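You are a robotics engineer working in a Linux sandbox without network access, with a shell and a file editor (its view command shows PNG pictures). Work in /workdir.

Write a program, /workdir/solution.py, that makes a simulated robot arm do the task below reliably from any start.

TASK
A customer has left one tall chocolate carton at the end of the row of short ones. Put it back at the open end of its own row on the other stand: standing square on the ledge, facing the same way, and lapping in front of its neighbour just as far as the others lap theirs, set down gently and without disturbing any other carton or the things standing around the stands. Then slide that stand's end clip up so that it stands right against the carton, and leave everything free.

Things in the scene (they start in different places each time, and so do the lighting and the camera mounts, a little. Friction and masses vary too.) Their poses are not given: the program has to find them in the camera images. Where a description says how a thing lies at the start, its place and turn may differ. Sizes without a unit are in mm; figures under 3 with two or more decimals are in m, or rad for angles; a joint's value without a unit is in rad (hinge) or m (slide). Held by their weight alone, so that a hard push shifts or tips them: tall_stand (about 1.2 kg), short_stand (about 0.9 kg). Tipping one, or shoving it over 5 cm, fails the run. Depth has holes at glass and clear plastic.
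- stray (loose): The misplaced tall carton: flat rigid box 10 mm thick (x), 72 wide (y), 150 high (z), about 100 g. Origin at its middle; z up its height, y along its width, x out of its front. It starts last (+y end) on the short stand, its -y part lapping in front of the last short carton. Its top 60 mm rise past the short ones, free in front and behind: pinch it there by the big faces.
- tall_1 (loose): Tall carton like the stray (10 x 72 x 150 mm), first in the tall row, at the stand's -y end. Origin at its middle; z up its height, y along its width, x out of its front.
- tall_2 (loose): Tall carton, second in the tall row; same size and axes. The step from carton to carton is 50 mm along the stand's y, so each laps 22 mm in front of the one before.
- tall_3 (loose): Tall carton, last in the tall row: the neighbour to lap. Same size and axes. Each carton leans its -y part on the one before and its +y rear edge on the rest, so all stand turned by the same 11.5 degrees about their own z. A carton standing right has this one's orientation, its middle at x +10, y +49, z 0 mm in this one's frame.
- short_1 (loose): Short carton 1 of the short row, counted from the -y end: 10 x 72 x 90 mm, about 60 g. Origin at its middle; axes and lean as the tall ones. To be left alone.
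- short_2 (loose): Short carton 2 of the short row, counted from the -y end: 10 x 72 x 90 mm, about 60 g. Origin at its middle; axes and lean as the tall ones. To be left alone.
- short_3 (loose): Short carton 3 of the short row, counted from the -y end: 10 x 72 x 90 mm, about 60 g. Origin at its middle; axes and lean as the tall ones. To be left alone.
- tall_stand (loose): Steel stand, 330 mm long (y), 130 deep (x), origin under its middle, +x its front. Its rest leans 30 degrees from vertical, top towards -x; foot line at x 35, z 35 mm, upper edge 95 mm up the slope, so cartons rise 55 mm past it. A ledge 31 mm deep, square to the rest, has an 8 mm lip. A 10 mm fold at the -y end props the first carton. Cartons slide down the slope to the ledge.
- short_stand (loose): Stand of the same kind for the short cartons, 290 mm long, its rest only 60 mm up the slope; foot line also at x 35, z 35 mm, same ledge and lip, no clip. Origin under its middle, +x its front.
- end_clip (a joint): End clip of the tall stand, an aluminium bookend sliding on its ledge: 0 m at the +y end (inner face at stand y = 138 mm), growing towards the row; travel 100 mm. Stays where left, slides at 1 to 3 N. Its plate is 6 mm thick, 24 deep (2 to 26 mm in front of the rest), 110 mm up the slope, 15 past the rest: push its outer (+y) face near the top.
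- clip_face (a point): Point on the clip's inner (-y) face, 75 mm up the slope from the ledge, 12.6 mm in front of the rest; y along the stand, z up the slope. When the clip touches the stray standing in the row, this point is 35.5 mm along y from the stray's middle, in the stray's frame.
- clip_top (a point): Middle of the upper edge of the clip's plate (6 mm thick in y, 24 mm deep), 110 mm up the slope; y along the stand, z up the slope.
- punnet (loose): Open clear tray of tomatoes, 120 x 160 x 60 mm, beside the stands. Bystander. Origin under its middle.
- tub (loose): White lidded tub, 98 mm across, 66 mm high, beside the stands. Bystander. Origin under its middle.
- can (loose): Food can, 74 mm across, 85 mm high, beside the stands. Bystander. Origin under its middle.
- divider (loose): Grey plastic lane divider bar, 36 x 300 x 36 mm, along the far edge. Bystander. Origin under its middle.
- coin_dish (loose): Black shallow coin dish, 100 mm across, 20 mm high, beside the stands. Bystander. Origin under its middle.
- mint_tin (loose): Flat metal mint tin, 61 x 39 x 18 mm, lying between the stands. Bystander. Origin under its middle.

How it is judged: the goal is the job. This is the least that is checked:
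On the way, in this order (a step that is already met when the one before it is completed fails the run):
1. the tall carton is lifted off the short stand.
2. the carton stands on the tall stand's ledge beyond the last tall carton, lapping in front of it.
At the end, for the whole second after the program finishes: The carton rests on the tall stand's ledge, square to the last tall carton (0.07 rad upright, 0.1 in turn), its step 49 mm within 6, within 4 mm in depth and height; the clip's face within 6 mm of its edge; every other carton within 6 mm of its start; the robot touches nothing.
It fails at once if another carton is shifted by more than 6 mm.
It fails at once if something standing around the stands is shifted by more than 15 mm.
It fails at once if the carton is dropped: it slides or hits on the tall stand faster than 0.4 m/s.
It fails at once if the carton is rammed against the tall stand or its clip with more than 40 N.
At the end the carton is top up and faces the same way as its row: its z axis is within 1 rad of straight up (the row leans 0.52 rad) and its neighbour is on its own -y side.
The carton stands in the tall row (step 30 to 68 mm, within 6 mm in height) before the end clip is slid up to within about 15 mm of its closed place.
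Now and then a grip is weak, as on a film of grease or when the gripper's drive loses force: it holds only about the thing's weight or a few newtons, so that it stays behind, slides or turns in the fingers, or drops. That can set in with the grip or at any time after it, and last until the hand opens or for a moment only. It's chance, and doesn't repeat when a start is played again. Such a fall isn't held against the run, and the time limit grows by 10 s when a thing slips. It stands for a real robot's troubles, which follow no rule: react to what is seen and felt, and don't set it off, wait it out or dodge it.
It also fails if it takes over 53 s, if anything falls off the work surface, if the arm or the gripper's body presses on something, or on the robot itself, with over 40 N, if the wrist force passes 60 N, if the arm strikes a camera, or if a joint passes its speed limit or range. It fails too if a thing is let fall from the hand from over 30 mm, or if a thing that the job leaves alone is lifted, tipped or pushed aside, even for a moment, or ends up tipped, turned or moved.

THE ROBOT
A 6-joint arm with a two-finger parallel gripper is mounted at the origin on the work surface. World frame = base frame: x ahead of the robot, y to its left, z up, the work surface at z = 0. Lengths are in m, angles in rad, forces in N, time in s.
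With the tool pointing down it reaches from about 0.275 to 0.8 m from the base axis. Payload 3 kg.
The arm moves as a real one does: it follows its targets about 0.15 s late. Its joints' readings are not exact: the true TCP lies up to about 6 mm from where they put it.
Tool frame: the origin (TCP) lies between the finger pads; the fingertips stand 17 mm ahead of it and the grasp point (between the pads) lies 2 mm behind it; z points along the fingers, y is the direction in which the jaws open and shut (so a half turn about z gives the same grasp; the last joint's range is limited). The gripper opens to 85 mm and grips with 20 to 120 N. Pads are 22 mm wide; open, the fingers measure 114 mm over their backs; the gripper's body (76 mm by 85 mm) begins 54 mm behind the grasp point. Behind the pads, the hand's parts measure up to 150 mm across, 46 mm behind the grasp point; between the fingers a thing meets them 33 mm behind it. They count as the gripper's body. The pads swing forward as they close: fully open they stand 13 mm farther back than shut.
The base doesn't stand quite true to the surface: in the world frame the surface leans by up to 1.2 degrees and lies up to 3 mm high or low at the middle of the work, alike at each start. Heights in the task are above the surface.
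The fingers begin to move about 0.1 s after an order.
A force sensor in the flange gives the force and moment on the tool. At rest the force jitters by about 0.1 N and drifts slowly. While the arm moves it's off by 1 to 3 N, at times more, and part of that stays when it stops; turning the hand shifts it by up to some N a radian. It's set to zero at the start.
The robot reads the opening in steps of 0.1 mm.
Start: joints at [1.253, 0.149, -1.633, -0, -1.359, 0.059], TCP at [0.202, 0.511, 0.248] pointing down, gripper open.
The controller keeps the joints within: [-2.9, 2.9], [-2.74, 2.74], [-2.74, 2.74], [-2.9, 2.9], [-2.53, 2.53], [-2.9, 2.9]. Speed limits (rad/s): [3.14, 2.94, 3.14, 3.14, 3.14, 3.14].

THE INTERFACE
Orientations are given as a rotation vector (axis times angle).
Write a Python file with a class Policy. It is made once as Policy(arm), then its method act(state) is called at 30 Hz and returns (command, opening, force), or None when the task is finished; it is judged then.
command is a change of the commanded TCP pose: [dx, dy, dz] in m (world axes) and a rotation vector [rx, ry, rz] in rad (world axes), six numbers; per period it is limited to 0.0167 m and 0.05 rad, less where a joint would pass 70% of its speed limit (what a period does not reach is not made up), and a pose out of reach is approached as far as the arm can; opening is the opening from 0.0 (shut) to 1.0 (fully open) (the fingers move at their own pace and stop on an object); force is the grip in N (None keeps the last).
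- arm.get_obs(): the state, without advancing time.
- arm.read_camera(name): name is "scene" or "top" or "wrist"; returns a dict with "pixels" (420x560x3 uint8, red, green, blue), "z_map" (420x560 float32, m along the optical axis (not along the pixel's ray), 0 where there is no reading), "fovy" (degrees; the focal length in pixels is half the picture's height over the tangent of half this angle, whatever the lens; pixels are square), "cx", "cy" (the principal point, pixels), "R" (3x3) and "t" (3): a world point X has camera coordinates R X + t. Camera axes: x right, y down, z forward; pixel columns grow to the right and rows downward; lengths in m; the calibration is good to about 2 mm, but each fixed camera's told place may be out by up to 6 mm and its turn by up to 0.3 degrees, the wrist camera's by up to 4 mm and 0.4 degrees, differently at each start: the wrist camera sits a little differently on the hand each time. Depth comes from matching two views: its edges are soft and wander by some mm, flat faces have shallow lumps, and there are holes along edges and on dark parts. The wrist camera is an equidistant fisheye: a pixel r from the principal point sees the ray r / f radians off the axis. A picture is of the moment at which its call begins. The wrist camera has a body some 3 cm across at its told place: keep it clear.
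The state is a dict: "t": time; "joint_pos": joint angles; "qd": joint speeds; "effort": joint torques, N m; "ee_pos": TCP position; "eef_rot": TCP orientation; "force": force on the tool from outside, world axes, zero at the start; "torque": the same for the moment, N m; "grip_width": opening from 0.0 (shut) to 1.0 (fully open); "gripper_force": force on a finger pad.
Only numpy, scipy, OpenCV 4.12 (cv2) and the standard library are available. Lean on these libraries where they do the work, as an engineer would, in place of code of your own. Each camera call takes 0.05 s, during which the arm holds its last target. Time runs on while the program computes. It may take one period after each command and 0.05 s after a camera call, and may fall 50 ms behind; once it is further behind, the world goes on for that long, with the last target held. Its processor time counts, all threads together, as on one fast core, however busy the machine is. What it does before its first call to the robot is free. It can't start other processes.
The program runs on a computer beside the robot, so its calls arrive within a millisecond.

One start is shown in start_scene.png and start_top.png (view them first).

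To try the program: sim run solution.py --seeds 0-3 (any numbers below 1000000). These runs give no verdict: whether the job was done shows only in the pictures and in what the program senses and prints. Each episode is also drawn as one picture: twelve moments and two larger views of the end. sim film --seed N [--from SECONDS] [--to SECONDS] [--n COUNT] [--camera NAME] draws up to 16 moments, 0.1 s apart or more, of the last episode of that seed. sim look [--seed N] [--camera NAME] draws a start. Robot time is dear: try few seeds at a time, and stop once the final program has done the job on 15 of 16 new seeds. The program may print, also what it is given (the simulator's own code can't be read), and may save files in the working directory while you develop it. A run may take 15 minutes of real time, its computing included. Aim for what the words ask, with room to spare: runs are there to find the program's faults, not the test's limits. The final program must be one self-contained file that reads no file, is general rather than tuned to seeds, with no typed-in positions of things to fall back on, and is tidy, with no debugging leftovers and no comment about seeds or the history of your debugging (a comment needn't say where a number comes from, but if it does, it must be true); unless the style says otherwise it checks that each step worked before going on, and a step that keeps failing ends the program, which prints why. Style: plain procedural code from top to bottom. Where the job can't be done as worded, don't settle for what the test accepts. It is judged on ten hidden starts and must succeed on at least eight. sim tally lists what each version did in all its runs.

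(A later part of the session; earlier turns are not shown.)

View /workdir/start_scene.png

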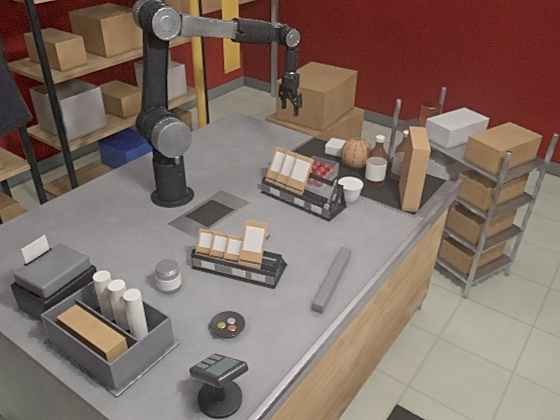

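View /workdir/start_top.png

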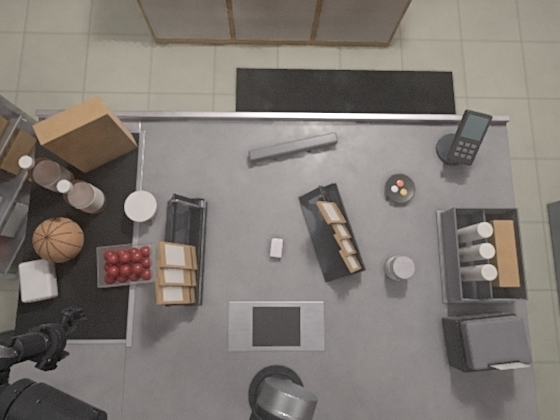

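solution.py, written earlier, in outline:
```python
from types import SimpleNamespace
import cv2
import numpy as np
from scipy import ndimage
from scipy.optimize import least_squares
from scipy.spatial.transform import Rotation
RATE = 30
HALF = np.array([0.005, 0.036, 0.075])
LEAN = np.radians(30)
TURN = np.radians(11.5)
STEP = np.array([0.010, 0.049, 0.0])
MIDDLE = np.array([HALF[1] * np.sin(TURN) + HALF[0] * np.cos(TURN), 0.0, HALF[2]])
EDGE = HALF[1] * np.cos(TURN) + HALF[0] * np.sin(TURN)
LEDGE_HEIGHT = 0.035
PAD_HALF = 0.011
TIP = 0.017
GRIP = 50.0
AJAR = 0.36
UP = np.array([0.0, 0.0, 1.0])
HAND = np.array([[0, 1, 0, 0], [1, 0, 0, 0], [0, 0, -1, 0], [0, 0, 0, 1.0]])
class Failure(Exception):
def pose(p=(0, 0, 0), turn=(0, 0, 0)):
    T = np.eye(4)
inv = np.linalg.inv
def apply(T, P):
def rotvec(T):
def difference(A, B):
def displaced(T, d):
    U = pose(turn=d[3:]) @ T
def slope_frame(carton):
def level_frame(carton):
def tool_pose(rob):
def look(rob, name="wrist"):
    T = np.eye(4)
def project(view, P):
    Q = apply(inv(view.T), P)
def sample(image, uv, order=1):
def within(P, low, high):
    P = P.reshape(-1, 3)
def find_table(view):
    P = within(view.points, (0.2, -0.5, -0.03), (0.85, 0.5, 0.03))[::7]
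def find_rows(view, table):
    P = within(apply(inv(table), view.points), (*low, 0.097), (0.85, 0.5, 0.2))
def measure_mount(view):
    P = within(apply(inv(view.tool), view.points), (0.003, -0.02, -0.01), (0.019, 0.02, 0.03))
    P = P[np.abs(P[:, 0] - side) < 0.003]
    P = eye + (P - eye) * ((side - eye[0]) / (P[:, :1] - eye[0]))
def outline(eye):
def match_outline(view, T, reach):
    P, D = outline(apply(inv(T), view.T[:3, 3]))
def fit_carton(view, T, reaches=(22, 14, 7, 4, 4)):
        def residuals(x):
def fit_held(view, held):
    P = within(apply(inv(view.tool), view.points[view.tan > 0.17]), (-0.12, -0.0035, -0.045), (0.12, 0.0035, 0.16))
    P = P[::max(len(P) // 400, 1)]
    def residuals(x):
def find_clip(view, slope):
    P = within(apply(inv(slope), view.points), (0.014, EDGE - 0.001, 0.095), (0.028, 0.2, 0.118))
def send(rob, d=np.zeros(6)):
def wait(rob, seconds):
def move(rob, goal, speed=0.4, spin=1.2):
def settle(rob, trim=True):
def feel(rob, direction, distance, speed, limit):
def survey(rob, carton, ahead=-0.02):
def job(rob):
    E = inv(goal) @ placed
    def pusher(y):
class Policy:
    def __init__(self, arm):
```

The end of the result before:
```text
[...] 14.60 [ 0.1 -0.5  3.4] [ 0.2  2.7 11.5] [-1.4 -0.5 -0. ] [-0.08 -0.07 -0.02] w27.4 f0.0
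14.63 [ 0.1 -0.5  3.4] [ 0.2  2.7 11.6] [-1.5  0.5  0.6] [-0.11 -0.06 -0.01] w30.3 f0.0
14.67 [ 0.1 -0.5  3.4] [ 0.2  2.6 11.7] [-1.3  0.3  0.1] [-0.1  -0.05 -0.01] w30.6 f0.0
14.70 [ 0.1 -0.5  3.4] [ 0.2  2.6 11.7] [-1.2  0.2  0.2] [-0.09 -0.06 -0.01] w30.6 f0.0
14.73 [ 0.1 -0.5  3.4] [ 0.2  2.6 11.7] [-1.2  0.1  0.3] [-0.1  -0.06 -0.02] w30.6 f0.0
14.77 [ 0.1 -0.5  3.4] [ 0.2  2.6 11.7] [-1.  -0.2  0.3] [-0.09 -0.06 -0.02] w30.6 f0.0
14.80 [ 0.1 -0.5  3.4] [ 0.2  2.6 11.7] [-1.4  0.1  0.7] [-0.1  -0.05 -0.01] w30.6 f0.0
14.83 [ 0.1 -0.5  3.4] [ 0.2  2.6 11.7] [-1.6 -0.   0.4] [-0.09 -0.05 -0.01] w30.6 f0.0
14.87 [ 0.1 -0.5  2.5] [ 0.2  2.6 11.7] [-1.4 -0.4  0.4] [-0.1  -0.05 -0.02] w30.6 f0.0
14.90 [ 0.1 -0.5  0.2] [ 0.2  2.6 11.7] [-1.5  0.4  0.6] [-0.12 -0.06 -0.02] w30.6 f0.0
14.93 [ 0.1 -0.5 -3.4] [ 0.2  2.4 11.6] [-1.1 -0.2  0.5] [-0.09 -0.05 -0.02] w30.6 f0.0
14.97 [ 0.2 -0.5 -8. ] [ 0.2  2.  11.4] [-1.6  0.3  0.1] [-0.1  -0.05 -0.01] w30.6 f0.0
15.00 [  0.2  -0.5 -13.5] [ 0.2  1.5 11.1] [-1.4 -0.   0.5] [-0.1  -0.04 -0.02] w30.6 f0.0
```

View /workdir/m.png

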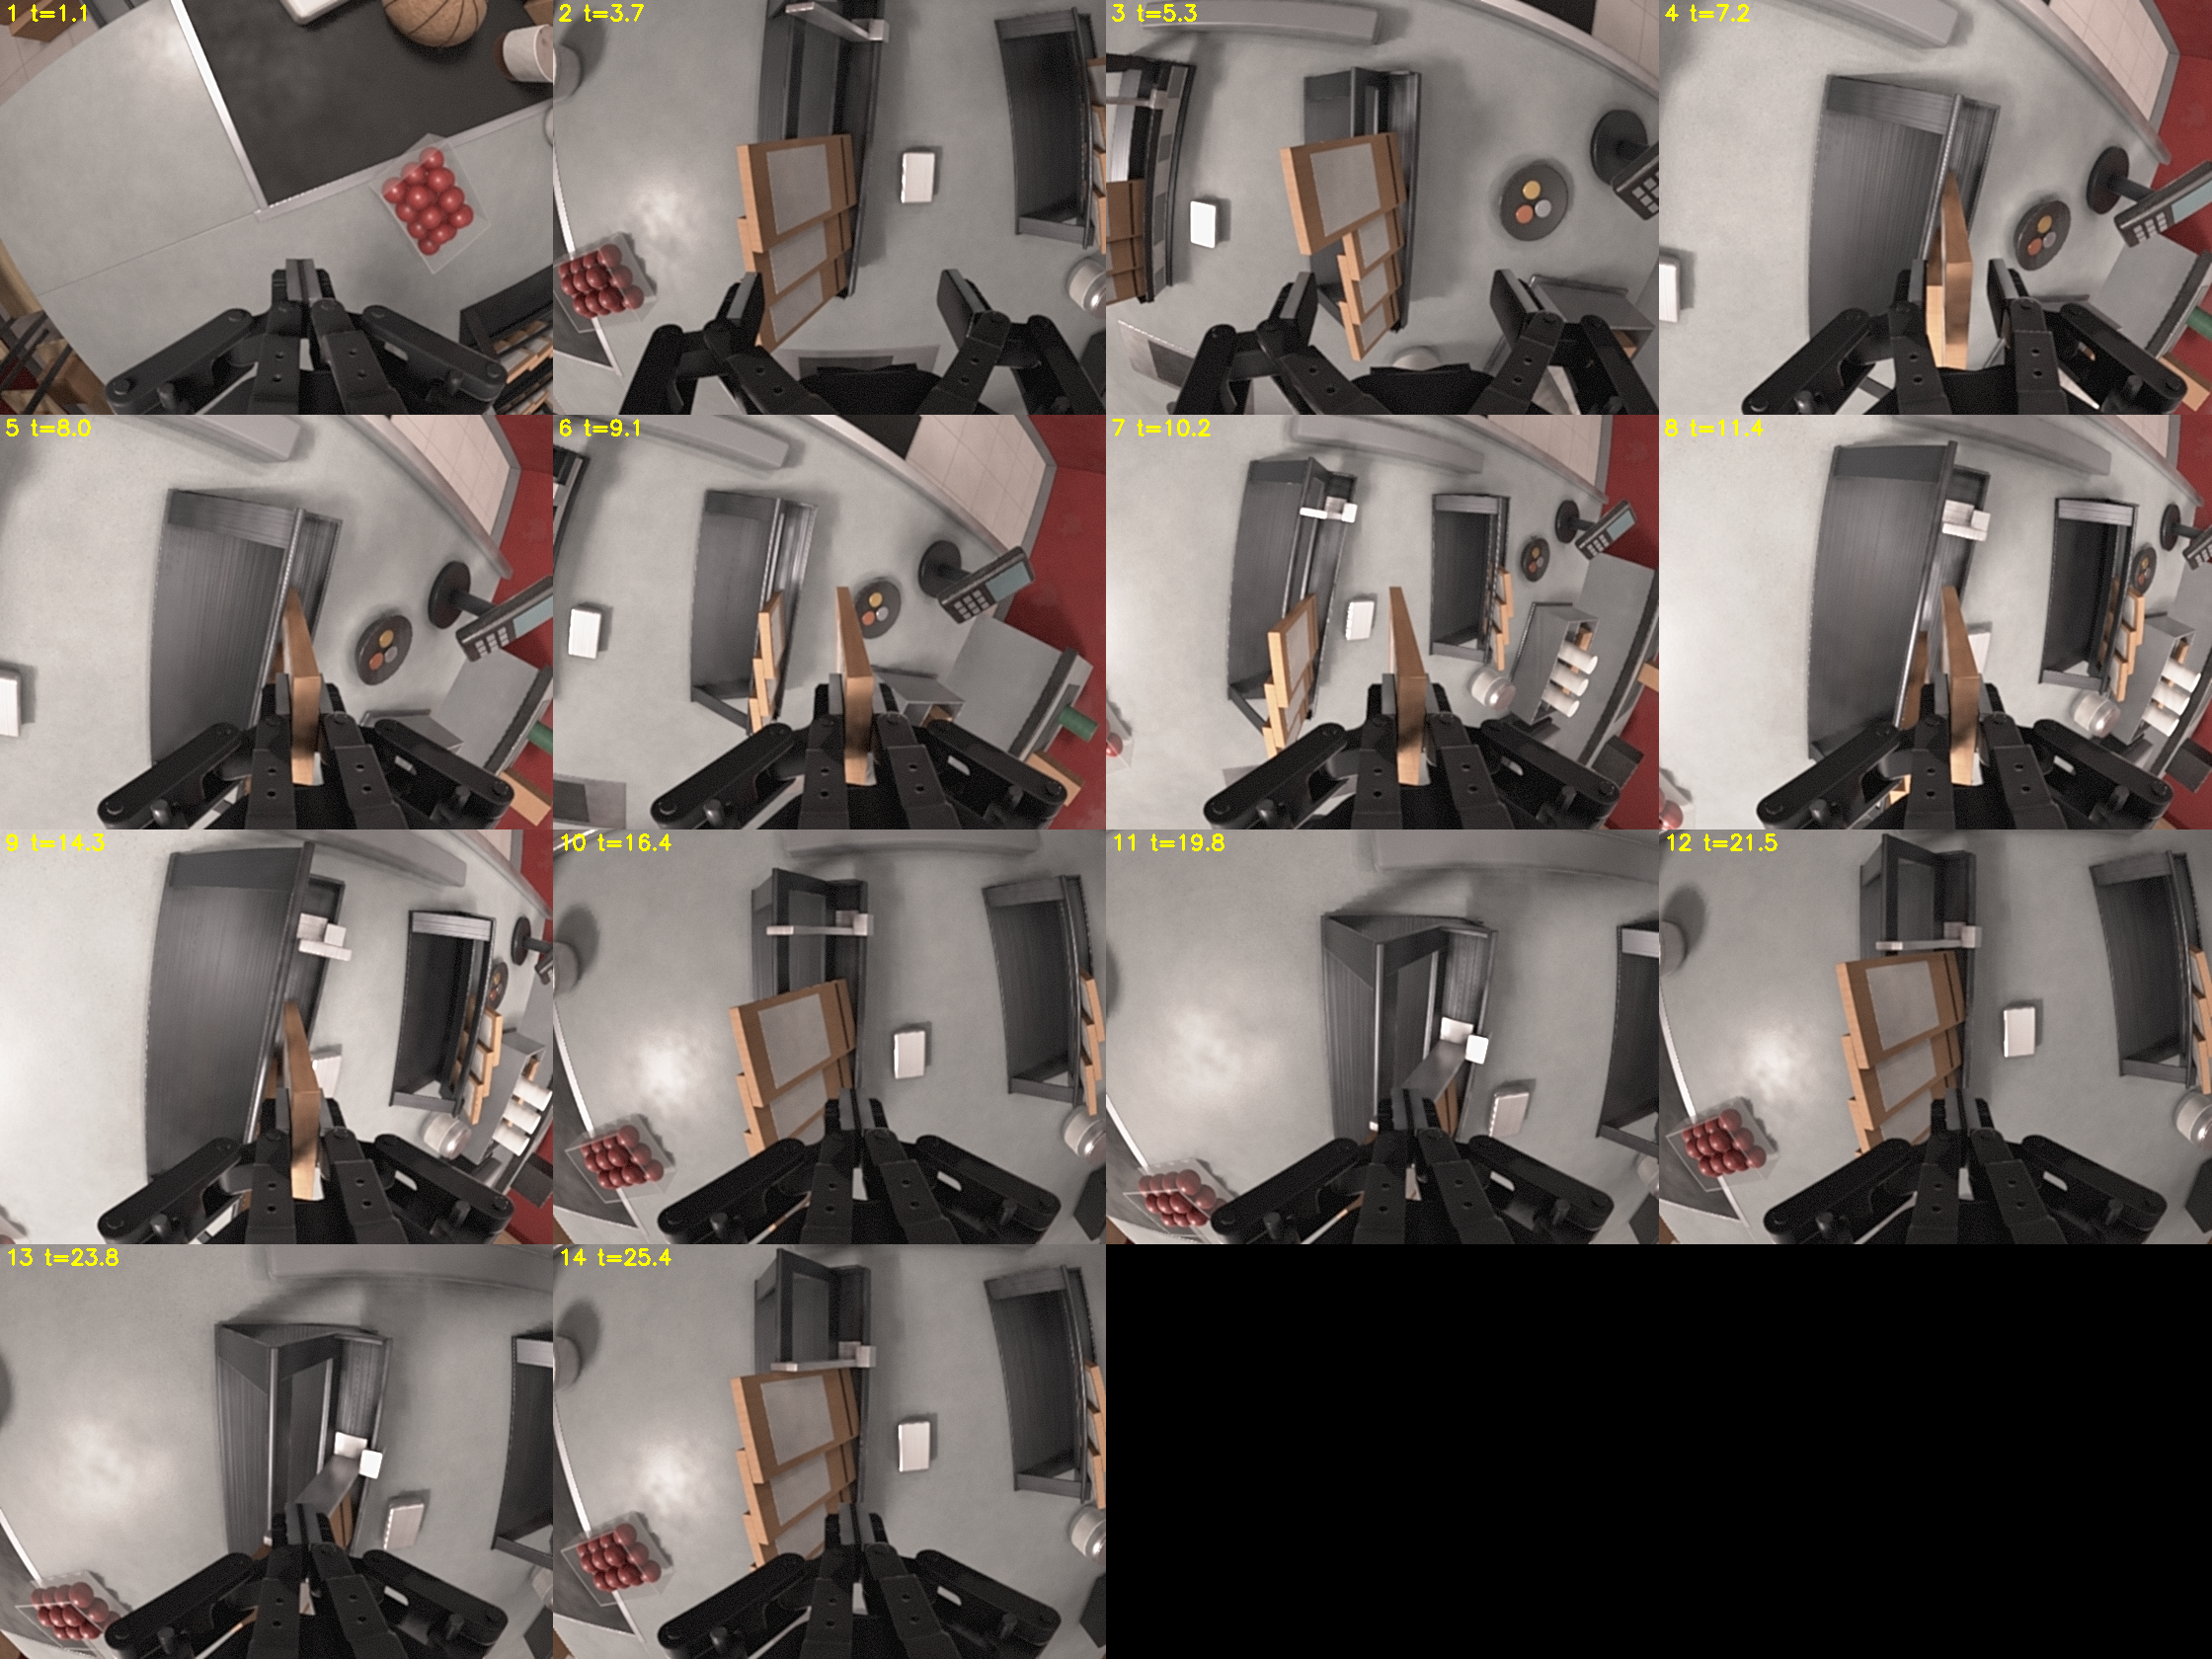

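```bash
cd /workdir; cat > kin.py <<'E'
import numpy as np,pickle,sys,cv2
from scipy.spatial.transform import Rotation as Ro
from scipy.optimize import least_squares
np.set_printoptions(suppress=True,linewidth=200)
ax=np.array([[0,0,1],[0,1,0],[0,-1,0],[0,0,1],[0,-1,0],[0,0,1]])
def fk(k,q):
    Rr=Ro.identity(len(q));P=np.zeros((len(q),3));k=k.reshape(-1,3)
    for i in range(6):
        Rr=Rr*Ro.from_rotvec(np.outer(q[:,i],ax[i]));P+=Rr.apply(k[i])
    return P,Rr*Ro.from_rotvec([0,0,np.pi])
def plot(name,a,b):
    S,L=pickle.load(open(f'data/r{name}.pkl','rb'));L=L[:-1]
    q=np.array([s['joint_pos'] for s,_ in L]);p=np.array([s['ee_pos'] for s,_ in L]);t=np.array([s['t'] for s,_ in L])
    r=least_squares(lambda k:np.r_[(fk(k,q[::5])[0]-p[::5]).ravel(),k*1e-4],np.zeros(18));k=r.x;print(k.reshape(6,3).round(4).tolist(),np.abs(r.fun).max())
    P=p[0].copy();R=Ro.from_rotvec(L[0][0]['eef_rot']);Pc=[];Rc=[]
    for s,c in L: P=P+c[0][:3];R=Ro.from_rotvec(c[0][3:])*R;Pc.append(P);Rc.append(R)
    Pc=np.array(Pc);Rc=Ro.concatenate(Rc);qc=q.copy()
    for it in range(6):
        f=lambda q:(lambda x:np.c_[x[0]-Pc,(x[1]*Rc.inv()).as_rotvec()])(fk(k,q))
        e=f(qc);J=np.stack([(f(qc+np.eye(6)[i]*1e-6)-e)/1e-6 for i in range(6)],-1);qc-=np.linalg.solve(J,e[...,None])[...,0]
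    im=np.full((1200,1900,3),255,np.uint8);m=(t>a)&(t<b)
    for j in range(6):
        y0=100+200*j;X=(t[m]-a)/(b-a)*1900
        for g in(-5,0,5):cv2.line(im,(0,y0+g*10),(1900,y0+g*10),(200,200,200))
        lag=np.interp(t-0.17,t,qc[:,j])
        for Y,col in(((lag-q[:,j])[m]*1e4,(0,0,255)),(np.gradient(qc[:,j],t)[m]*1500,(255,0,0)),(np.gradient(q[:,j],t)[m]*1500,(0,160,0))):
            cv2.polylines(im,[np.c_[X,y0-np.clip(Y,-95,95)].astype(np.int32)],False,col,1,cv2.LINE_AA)
    for s in range(int(a)+1,int(b)+1):x=int((s-a)/(b-a)*1900);cv2.line(im,(x,0),(x,1200),(220,220,220));cv2.putText(im,str(s),(x,15),0,.5,0)
    cv2.imwrite('m.png',im)
if __name__=='__main__': plot(sys.argv[1],float(sys.argv[2]),float(sys.argv[3]))
E
python3 kin.py 011817 6 25
cat > off.py <<'E'
import pickle,numpy as np
from solution import *
np.set_printoptions(suppress=True,linewidth=200)
class A:
    def __init__(s,shot): s.s=shot
    def get_obs(s): return s.s[2]
    def read_camera(s,n): return s.s[1]
def load(n): return pickle.load(open(f'data/r{n}.pkl','rb'))
def V(shot,mount=np.zeros(3)): return look(SimpleNamespace(arm=A(shot),mount=mount),shot[0])
E
cat > t4.py <<'E'
from off import *
for n in('011817','034541'):
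    S,L=load(n);m=measure_mount(V(S[1]))
    v=V(S[0]);rows=find_rows(v,find_table(v))
    for dz in(0,0.005):
        mm=m+[0,0,dz];st=fit_carton(V(S[3],mm),rows['short']);v=V(S[4],mm)
        P=within(apply(inv(st),v.points[v.tan>.17]),(-.012,-.03,.07),(.012,.03,.085))
        print(n,dz,'top face x',np.percentile(P[:,0],[5,95]).mean()*1e3,'z',np.median(P[:,2])*1e3)
    v=V(S[5],m);P=within(apply(inv(v.tool),v.points[v.tan>.17]),(-.05,-.012,-.04),(.04,.012,.2))
    for lo,hi in((-.04,-.022),(-.02,.02),(.02,.06),(.06,.12)):
        Q=P[(P[:,2]>lo)&(P[:,2]<hi)];print('  held y',np.percentile(Q[:,1],[5,95])*1e3)
E
python3 t4.py
```

View /workdir/m.png

```text
[[0.0, 0.006, 0.283], [0.0, 0.006, 0.3768], [-0.0, 0.006, 0.2521], [0.0, -0.0252, 0.2521], [-0.0, -0.0252, 0.1508], [-0.0, -0.0, 0.1508]] 3.7682999669728015e-05
pad 805 [ 8.78 -0.13 10.99]
fit 93 287
011817 0 top face x -1.2721227841064968 z 74.4639899059665
fit 93 287
011817 0.005 top face x 0.9934967276443718 z 73.84182716131457
  held y [-3.46795783  6.27393785]
  held y [-3.97362522  6.15722072]
  held y [-3.91461623  5.36440541]
  held y [-11.01418421   5.14607218]
pad 862 [ 8.75 -3.18 12.16]
fit 92 285
034541 0 top face x -0.1642704386522827 z 75.79552026924326
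fit 92 285
034541 0.005 top face x 2.209491563857918 z 75.14501321837987
  held y [-4.53273589  5.28864761]
  held y [-4.89684487  4.17894135]
  held y [-4.52548318  3.69509732]
  held y [-10.7375585    3.32236661]
```

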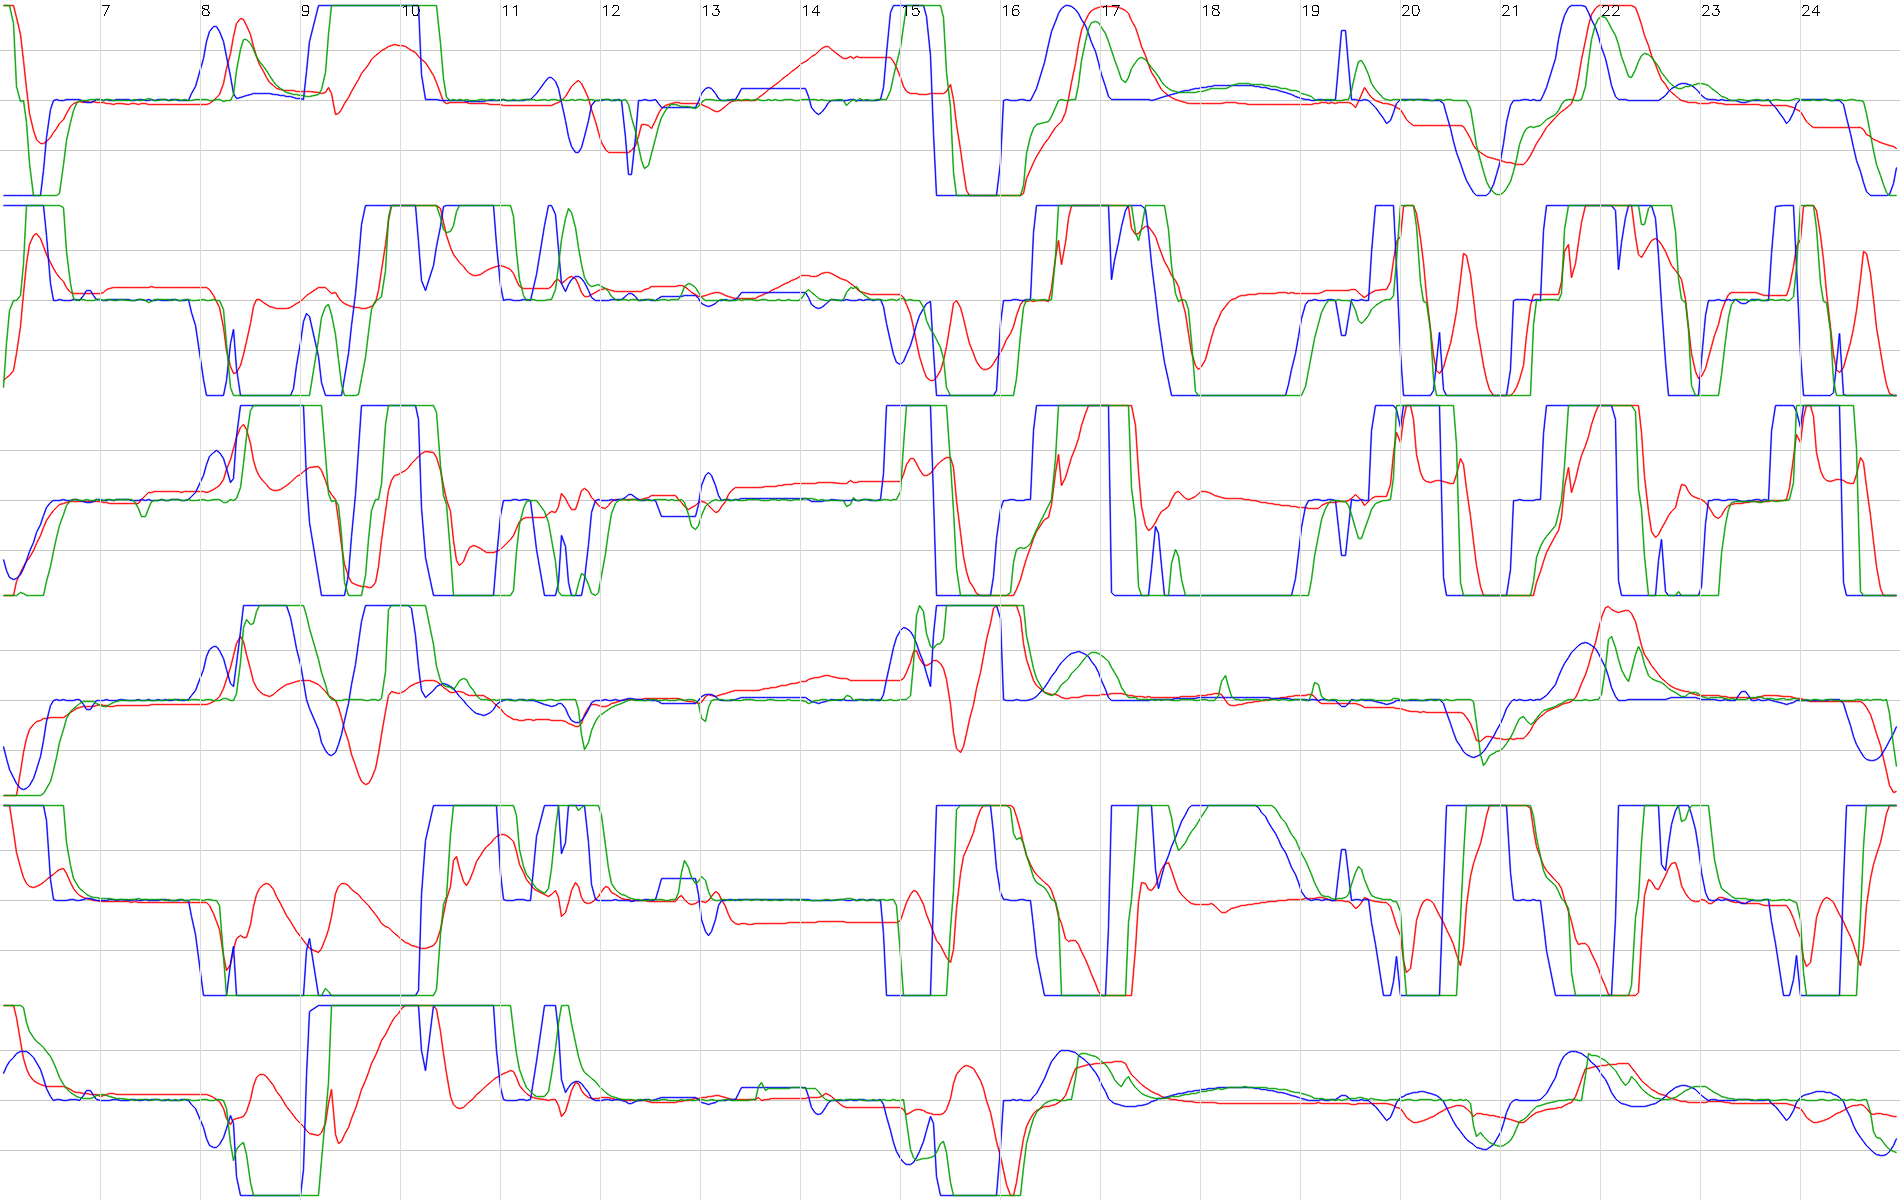

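```bash
cd /workdir; sed -i 's/^    im=np.full((1200/    global OUT;OUT=(t,q,qc,np.array([s["effort"] for s,_ in L]))\n&/' kin.py; python3 -c "
import kin,numpy as np
kin.plot('011817',6,25);t,q,qc,e=kin.OUT
for a,b,k in((7.9,9.0,1),(11.2,12.9,2),(13.3,15.0,3),(19.6,21,2)):
    m=np.where((t>a)&(t<b))[0][::k];print()
    for i in m: print('%.2f'%t[i],'cmd',((qc[i]-q[m[0]])[[0,1,2,4]]*1e3).round(1),'q',((q[i]-q[m[0]])[[0,1,2,4]]*1e3).round(1),'eff',e[i][[0,1,2,4]].round(1))
"
```

```text
[[0.0, 0.006, 0.283], [0.0, 0.006, 0.3768], [-0.0, 0.006, 0.2521], [0.0, -0.0252, 0.2521], [-0.0, -0.0252, 0.1508], [-0.0, -0.0, 0.1508]] 3.7682999669728015e-05

7.92 cmd [-0.4  1.2  0.8 -0.3] q [0. 0. 0. 0.] eff [-14.  -15.8   8.1   2.3]
7.95 cmd [-0.2  0.7  1.  -1. ] q [ 0. -0. -0.  0.] eff [-14.1 -15.7   8.1   2.3]
8.03 cmd [ 0.6 -0.8  1.4 -3.1] q [ 0. -0. -0. -0.] eff [-14.4 -15.4   8.1   2.3]
8.07 cmd [ 1.8 -3.1  2.1 -6.1] q [ 0. -0.  0. -0.] eff [-14.2 -16.3   8.2   2.2]
8.10 cmd [ 3.2 -5.8  3.  -9.9] q [ 0. -0. -0.  0.] eff [-13.1 -19.7   8.7   1.9]
8.13 cmd [  4.8  -8.9   4.  -14.1] q [ 0. -0. -0.  0.] eff [-11.1 -26.6   9.9   1.1]
8.17 cmd [  6.5 -12.    5.1 -18.5] q [ 0. -0. -0.  0.] eff [ -8.  -37.   11.6  -0.2]
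8.20 cmd [  8.1 -15.    6.2 -22.8] q [ 0. -0. -0.  0.] eff [ -4.1 -50.3  13.9  -2. ]
8.23 cmd [  9.5 -17.6   7.3 -26.6] q [ 0.  -0.  -0.  -0.2] eff [  0.4 -64.7  16.6  -3.7]
8.27 cmd [ 10.7 -19.8   8.1 -29.7] q [-0.1 -0.5 -0.1 -2.5] eff [  5.4 -72.1  19.9  -4. ]
8.30 cmd [ 11.5 -21.2   8.7 -31.7] q [-0.  -2.  -0.1 -7.3] eff [ 10.6 -73.7  23.5  -3.1]
8.33 cmd [ 11.8 -21.7   8.9 -32.5] q [ -0.1  -4.4  -0.1 -13.1] eff [ 15.7 -71.3  27.3  -2.2]
8.37 cmd [ 11.8 -22.5   9.6 -33.8] q [  0.3  -7.5  -0.1 -18.5] eff [ 15.8 -66.4  31.   -1.8]
8.40 cmd [ 11.8 -24.8  11.7 -37.5] q [  1.2 -10.9  -0.  -22.7] eff [ 14.3 -60.7  33.8  -1.7]
8.43 cmd [ 11.9 -28.3  15.1 -43.5] q [  2.5 -14.1   0.5 -25.6] eff [ 13.  -57.4  33.9  -1.8]
8.47 cmd [ 12.  -32.9  19.8 -51.4] q [  3.9 -16.9   1.6 -27.8] eff [ 12.1 -57.7  33.7  -2.2]
8.50 cmd [ 12.1 -38.3  25.6 -61.1] q [  5.2 -19.4   3.3 -30. ] eff [ 11.6 -61.3  34.2  -2.7]
8.53 cmd [ 12.2 -44.3  32.6 -72.3] q [  6.4 -21.8   5.5 -33.1] eff [ 11.5 -66.2  35.3  -3.1]
8.57 cmd [ 12.4 -50.8  40.6 -84.8] q [  7.5 -24.6   8.6 -37.7] eff [ 11.5 -70.6  36.6  -3.3]
8.60 cmd [ 12.5 -57.4  49.7 -98.4] q [  8.4 -28.   12.5 -44.1] eff [ 11.6 -73.5  37.7  -3.4]
8.63 cmd [  12.7  -64.    59.7 -112.8] q [  9.2 -32.2  17.4 -52.2] eff [ 11.7 -74.7  38.4  -3.3]
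8.67 cmd [  12.8  -70.5   70.6 -127.9] q [  9.9 -37.3  23.5 -61.8] eff [ 11.7 -74.3  38.7  -3.3]
8.70 cmd [  12.9  -76.7   82.1 -143.2] q [ 10.5 -43.1  30.7 -72.7] eff [ 11.4 -71.4  37.9  -3.2]
8.73 cmd [  13.1  -82.4   94.1 -158.7] q [ 10.9 -49.4  38.9 -84.6] eff [ 11.4 -68.5  37.4  -3.2]
8.77 cmd [  13.2  -87.7  106.4 -174. ] q [ 11.3 -55.9  47.9 -97.4] eff [ 11.5 -66.   37.2  -3.2]
8.80 cmd [  13.3  -92.3  118.7 -188.9] q [  11.6  -62.5   57.7 -111.1] eff [ 11.6 -63.8  37.   -3.2]
8.83 cmd [  13.4  -96.4  130.9 -203.1] q [  11.8  -69.    68.3 -125.4] eff [ 11.7 -61.7  36.6  -3.1]
8.87 cmd [  13.5  -99.8  142.5 -216.3] q [  12.   -75.2   79.4 -140.1] eff [ 11.7 -59.8  36.1  -2.9]
8.90 cmd [  13.6 -102.6  153.3 -228.2] q [  12.1  -81.1   91.1 -155. ] eff [ 11.7 -58.   35.4  -2.8]
8.93 cmd [  13.6 -104.9  162.9 -238.6] q [  12.3  -86.6  103.1 -169.8] eff [ 11.7 -56.4  34.4  -2.6]
8.97 cmd [  13.7 -106.6  171.  -247.2] q [  12.4  -91.5  115.2 -184.2] eff [ 11.7 -55.   33.3  -2.5]

11.23 cmd [-0.6  1.1 -1.8  2.7] q [0. 0. 0. 0.] eff [  7.  -17.2   9.5   1.6]
11.30 cmd [-0.6  1.1 -1.8  2.7] q [ 0.  -0.  -0.1  1.1] eff [  6.9 -16.9   7.9   1.7]
11.37 cmd [-0.4  1.7 -2.9  4.1] q [ 0.  -0.  -0.1  1.8] eff [  6.7 -16.9   6.8   1.7]
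11.48 cmd [ 0.4  5.3 -9.5 12.7] q [ 0.  -0.  -0.4  2.3] eff [  6.6 -15.4   6.8   1.8]
11.55 cmd [  1.4   9.7 -17.3  23. ] q [ 0.  -0.  -2.2  3.7] eff [ 8.  -6.6  5.2  2.3]
11.62 cmd [  1.9  12.  -21.   28. ] q [ 0.   1.5 -6.2  9.2] eff [10.5 -4.7  4.1  2.3]
11.68 cmd [  1.   12.4 -23.   30.6] q [  0.    5.1 -12.7  17.8] eff [ 12.8 -10.7   8.    1.6]
11.75 cmd [ -1.1  13.3 -27.7  36.4] q [  0.    9.  -18.7  24.5] eff [ 13.  -17.8  10.8   1.4]
11.82 cmd [ -3.4  14.3 -32.9  43. ] q [  0.   11.4 -22.4  28.4] eff [  9.8 -17.2   8.5   1.9]
11.88 cmd [ -5.   15.1 -36.4  47.5] q [  0.   12.4 -25.8  33.3] eff [  4.7 -14.    6.6   2. ]
11.95 cmd [ -5.3  15.2 -37.   48.2] q [  0.   13.  -29.9  39.4] eff [ -0.7 -12.8   7.4   1.7]
12.02 cmd [ -5.3  15.2 -37.   48.2] q [ -0.   13.6 -34.   44.5] eff [ -4.3 -14.    9.6   1.4]
12.08 cmd [ -5.3  15.2 -37.   48.2] q [  0.   14.1 -36.4  46.9] eff [ -6.8 -14.7   9.8   1.5]
12.15 cmd [ -5.3  15.2 -37.   48.2] q [  0.   14.3 -37.   47.6] eff [ -9.5 -14.2   8.7   1.6]
12.22 cmd [ -5.3  15.2 -37.   48.2] q [  0.   14.3 -37.   48. ] eff [-12.5 -14.1   8.5   1.7]
12.28 cmd [ -6.9  15.3 -36.9  48.2] q [  0.   14.3 -37.   48.2] eff [-15.5 -14.1   8.4   1.7]
12.35 cmd [-10.3  15.7 -36.6  48.1] q [ -0.7  14.3 -37.   48.3] eff [-14.1 -13.9   8.5   1.7]
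12.42 cmd [-10.3  15.7 -36.6  48.1] q [ -2.8  14.3 -37.   48.3] eff [-14.7 -12.7   8.9   1.7]
12.48 cmd [-10.3  15.7 -36.6  48.1] q [ -5.8  14.3 -37.   48.2] eff [-11.7 -11.9   9.3   1.6]
12.55 cmd [-10.3  15.7 -36.6  48.1] q [ -8.2  14.3 -37.   48.3] eff [-11.  -11.4   9.5   1.6]
12.62 cmd [-10.4  15.7 -37.   48.6] q [ -9.4  14.3 -37.   48.3] eff [-11.4 -10.9   9.7   1.6]
12.68 cmd [-10.8  15.9 -37.7  49.6] q [ -9.8  14.3 -37.   48.3] eff [-12.  -10.2   9.6   1.7]
12.75 cmd [-11.1  16.1 -38.5  50.5] q [-10.   14.3 -37.   48.3] eff [-12.4  -9.    8.5   2. ]
12.82 cmd [-11.5  16.3 -39.2  51.5] q [-10.3  14.3 -37.   48.6] eff [-12.4  -8.4   6.7   2. ]
12.88 cmd [-11.8  16.4 -40.   52.5] q [-10.6  14.9 -37.1  50.3] eff [-12.4 -12.9   6.1   1.5]

13.32 cmd [-0.   0.2  1.2 -2.4] q [0. 0. 0. 0.] eff [-11.6 -15.7   9.6   0.6]
13.42 cmd [ 0.2  0.3  1.3 -2.4] q [-0. -0.  0. -0.] eff [-11.7 -15.8  10.    0.4]
13.52 cmd [ 1.   0.8  1.4 -2.4] q [-0.  0.  0. -0.] eff [-10.9 -15.   10.1   0.4]
13.62 cmd [ 1.8  1.3  1.4 -2.3] q [-0. -0.  0. -0.] eff [ -9.  -13.   10.3   0.4]
13.72 cmd [ 2.6  1.8  1.5 -2.3] q [-0.  0. -0. -0.] eff [ -7.1 -10.8  10.5   0.4]
13.82 cmd [ 3.4  2.2  1.6 -2.3] q [-0.  0.  0. -0.] eff [-5.2 -8.6 10.8  0.4]
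13.92 cmd [ 4.1  2.7  1.7 -2.3] q [-0. -0.  0. -0.] eff [-3.3 -6.4 11.   0.4]
14.02 cmd [ 4.9  3.2  1.8 -2.2] q [-0. -0.  0. -0.] eff [-1.5 -4.2 11.2  0.4]
14.12 cmd [ 5.3  3.5  1.9 -2.2] q [-0.   0.5  0.1 -0. ] eff [ 0.4 -7.  11.5  0.5]
14.22 cmd [ 4.5  2.9  1.8 -2.2] q [ 0.   0.7  0.1 -0.1] eff [ 1.  -4.9 11.6  0.5]
14.32 cmd [ 4.1  2.7  1.7 -2.3] q [ 0.   0.7  0.1 -0.1] eff [-1.  -6.9 11.4  0.5]
14.47 cmd [ 4.1  2.7  1.7 -2.3] q [ 0.   0.7  0.1 -0. ] eff [-1.8 -7.9 11.3  0.4]
14.57 cmd [ 4.1  2.7  1.7 -2.3] q [-0.2  1.6 -0.1  0. ] eff [  0.5 -13.8  12.1   0.2]
14.67 cmd [ 4.1  2.7  1.7 -2.3] q [-0.1  2.1 -0.1  0. ] eff [  4.9 -13.6  13.7  -0.3]
14.77 cmd [ 4.1  2.7  1.7 -2.3] q [-0.1  2.2 -0.1  0. ] eff [  9.4 -13.2  15.4  -0.8]
14.87 cmd [ 4.7  2.5  2.9 -3.8] q [-0.1  2.1 -0.1  0. ] eff [ 13.8 -13.2  17.   -1.3]
14.97 cmd [ 11.6  -0.7  18.2 -23.1] q [ 0.9  2.2 -0.1  0. ] eff [ 13.4 -15.6  22.9  -2.7]

19.62 cmd [ 2.2 -0.4 -1.4  1. ] q [0. 0. 0. 0.] eff [ 12.5 -65.2   8.5   1.6]
19.68 cmd [ 2.2 -0.4 -1.4  1. ] q [ 1.5 -0.9 -1.3  0.9] eff [ 11.6 -63.8   9.    1.6]
19.75 cmd [ 2.   1.7  1.7 -0. ] q [ 2.3 -1.3 -1.7  1.1] eff [ 11.9 -64.2   8.5   1.7]
19.87 cmd [ 1.1 13.8 19.5 -5.8] q [ 2.6 -1.4 -1.7  1.2] eff [ 12.3 -60.9  10.7   1.6]
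19.93 cmd [  0.2  26.1  37.7 -11.7] q [ 2.6 -1.4 -1.7  1.2] eff [ 10.6 -25.   34.    0.3]
20.00 cmd [  0.1  27.6  41.7 -14.2] q [2.6 0.4 3.4 1.1] eff [ 7.9  5.4 44.1 -2.7]
20.07 cmd [  0.1  23.3  47.8 -24.6] q [ 2.6  8.3 18.8 -1.5] eff [  6.  -11.7  29.5  -3.2]
20.13 cmd [  0.1  16.4  58.7 -42.4] q [ 2.6 16.6 32.5 -7.9] eff [  4.9 -30.4  27.2  -3.2]
20.20 cmd [  0.1   8.8  72.7 -64. ] q [  2.6  19.9  41.  -17.1] eff [  3.7 -36.1  34.3  -3.7]
20.27 cmd [  0.1   1.9  87.7 -85.8] q [  2.6  19.9  50.4 -32. ] eff [  2.4 -66.8  36.3  -3.6]
20.33 cmd [   0.1   -3.2  101.1 -104.3] q [  2.6  18.5  62.9 -51.5] eff [  1.  -83.3  36.6  -3.4]
20.40 cmd [   0.1   -6.   109.4 -115.4] q [  2.6  12.9  77.5 -72.4] eff [ -0.4 -76.3  34.1  -3. ]
20.47 cmd [  -0.1   -9.9  105.9 -114.7] q [  2.6   5.1  92.3 -91.8] eff [ -1.7 -64.4  29.1  -2.4]
20.53 cmd [ -1.4 -36.2  72.2 -98.3] q [   2.6   -1.8  103.9 -105.9] eff [ -3.3 -60.1  22.2  -1.7]
20.60 cmd [ -3.7 -82.   14.5 -70.5] q [   2.6   -8.3  106.3 -110.3] eff [ -6.8 -91.4  -1.9  -0.6]
20.67 cmd [  -6.9 -140.4  -57.2  -36.3] q [   2.6  -23.6   92.9 -108.4] eff [ -12.3 -118.8  -19.2    4.4]
20.73 cmd [ -10.8 -205.3 -134.2   -0.3] q [  2.2 -55.1  52.6 -90.5] eff [ -14.8 -124.7  -13.8    3.8]
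20.80 cmd [ -15.1 -271.3 -209.7   34.2] q [   0.2 -102.5   -8.1  -61.2] eff [ -14.  -117.1   -5.9    3. ]
20.87 cmd [ -19.5 -333.6 -278.2   64.5] q [  -3.  -161.3  -79.4  -28.5] eff [ -13.4 -102.     0.2    2.9]
20.93 cmd [ -23.6 -387.4 -335.4   88.8] q [  -6.9 -225.6 -153.5    4.9] eff [-13.2 -84.7   5.1   2.7]
```

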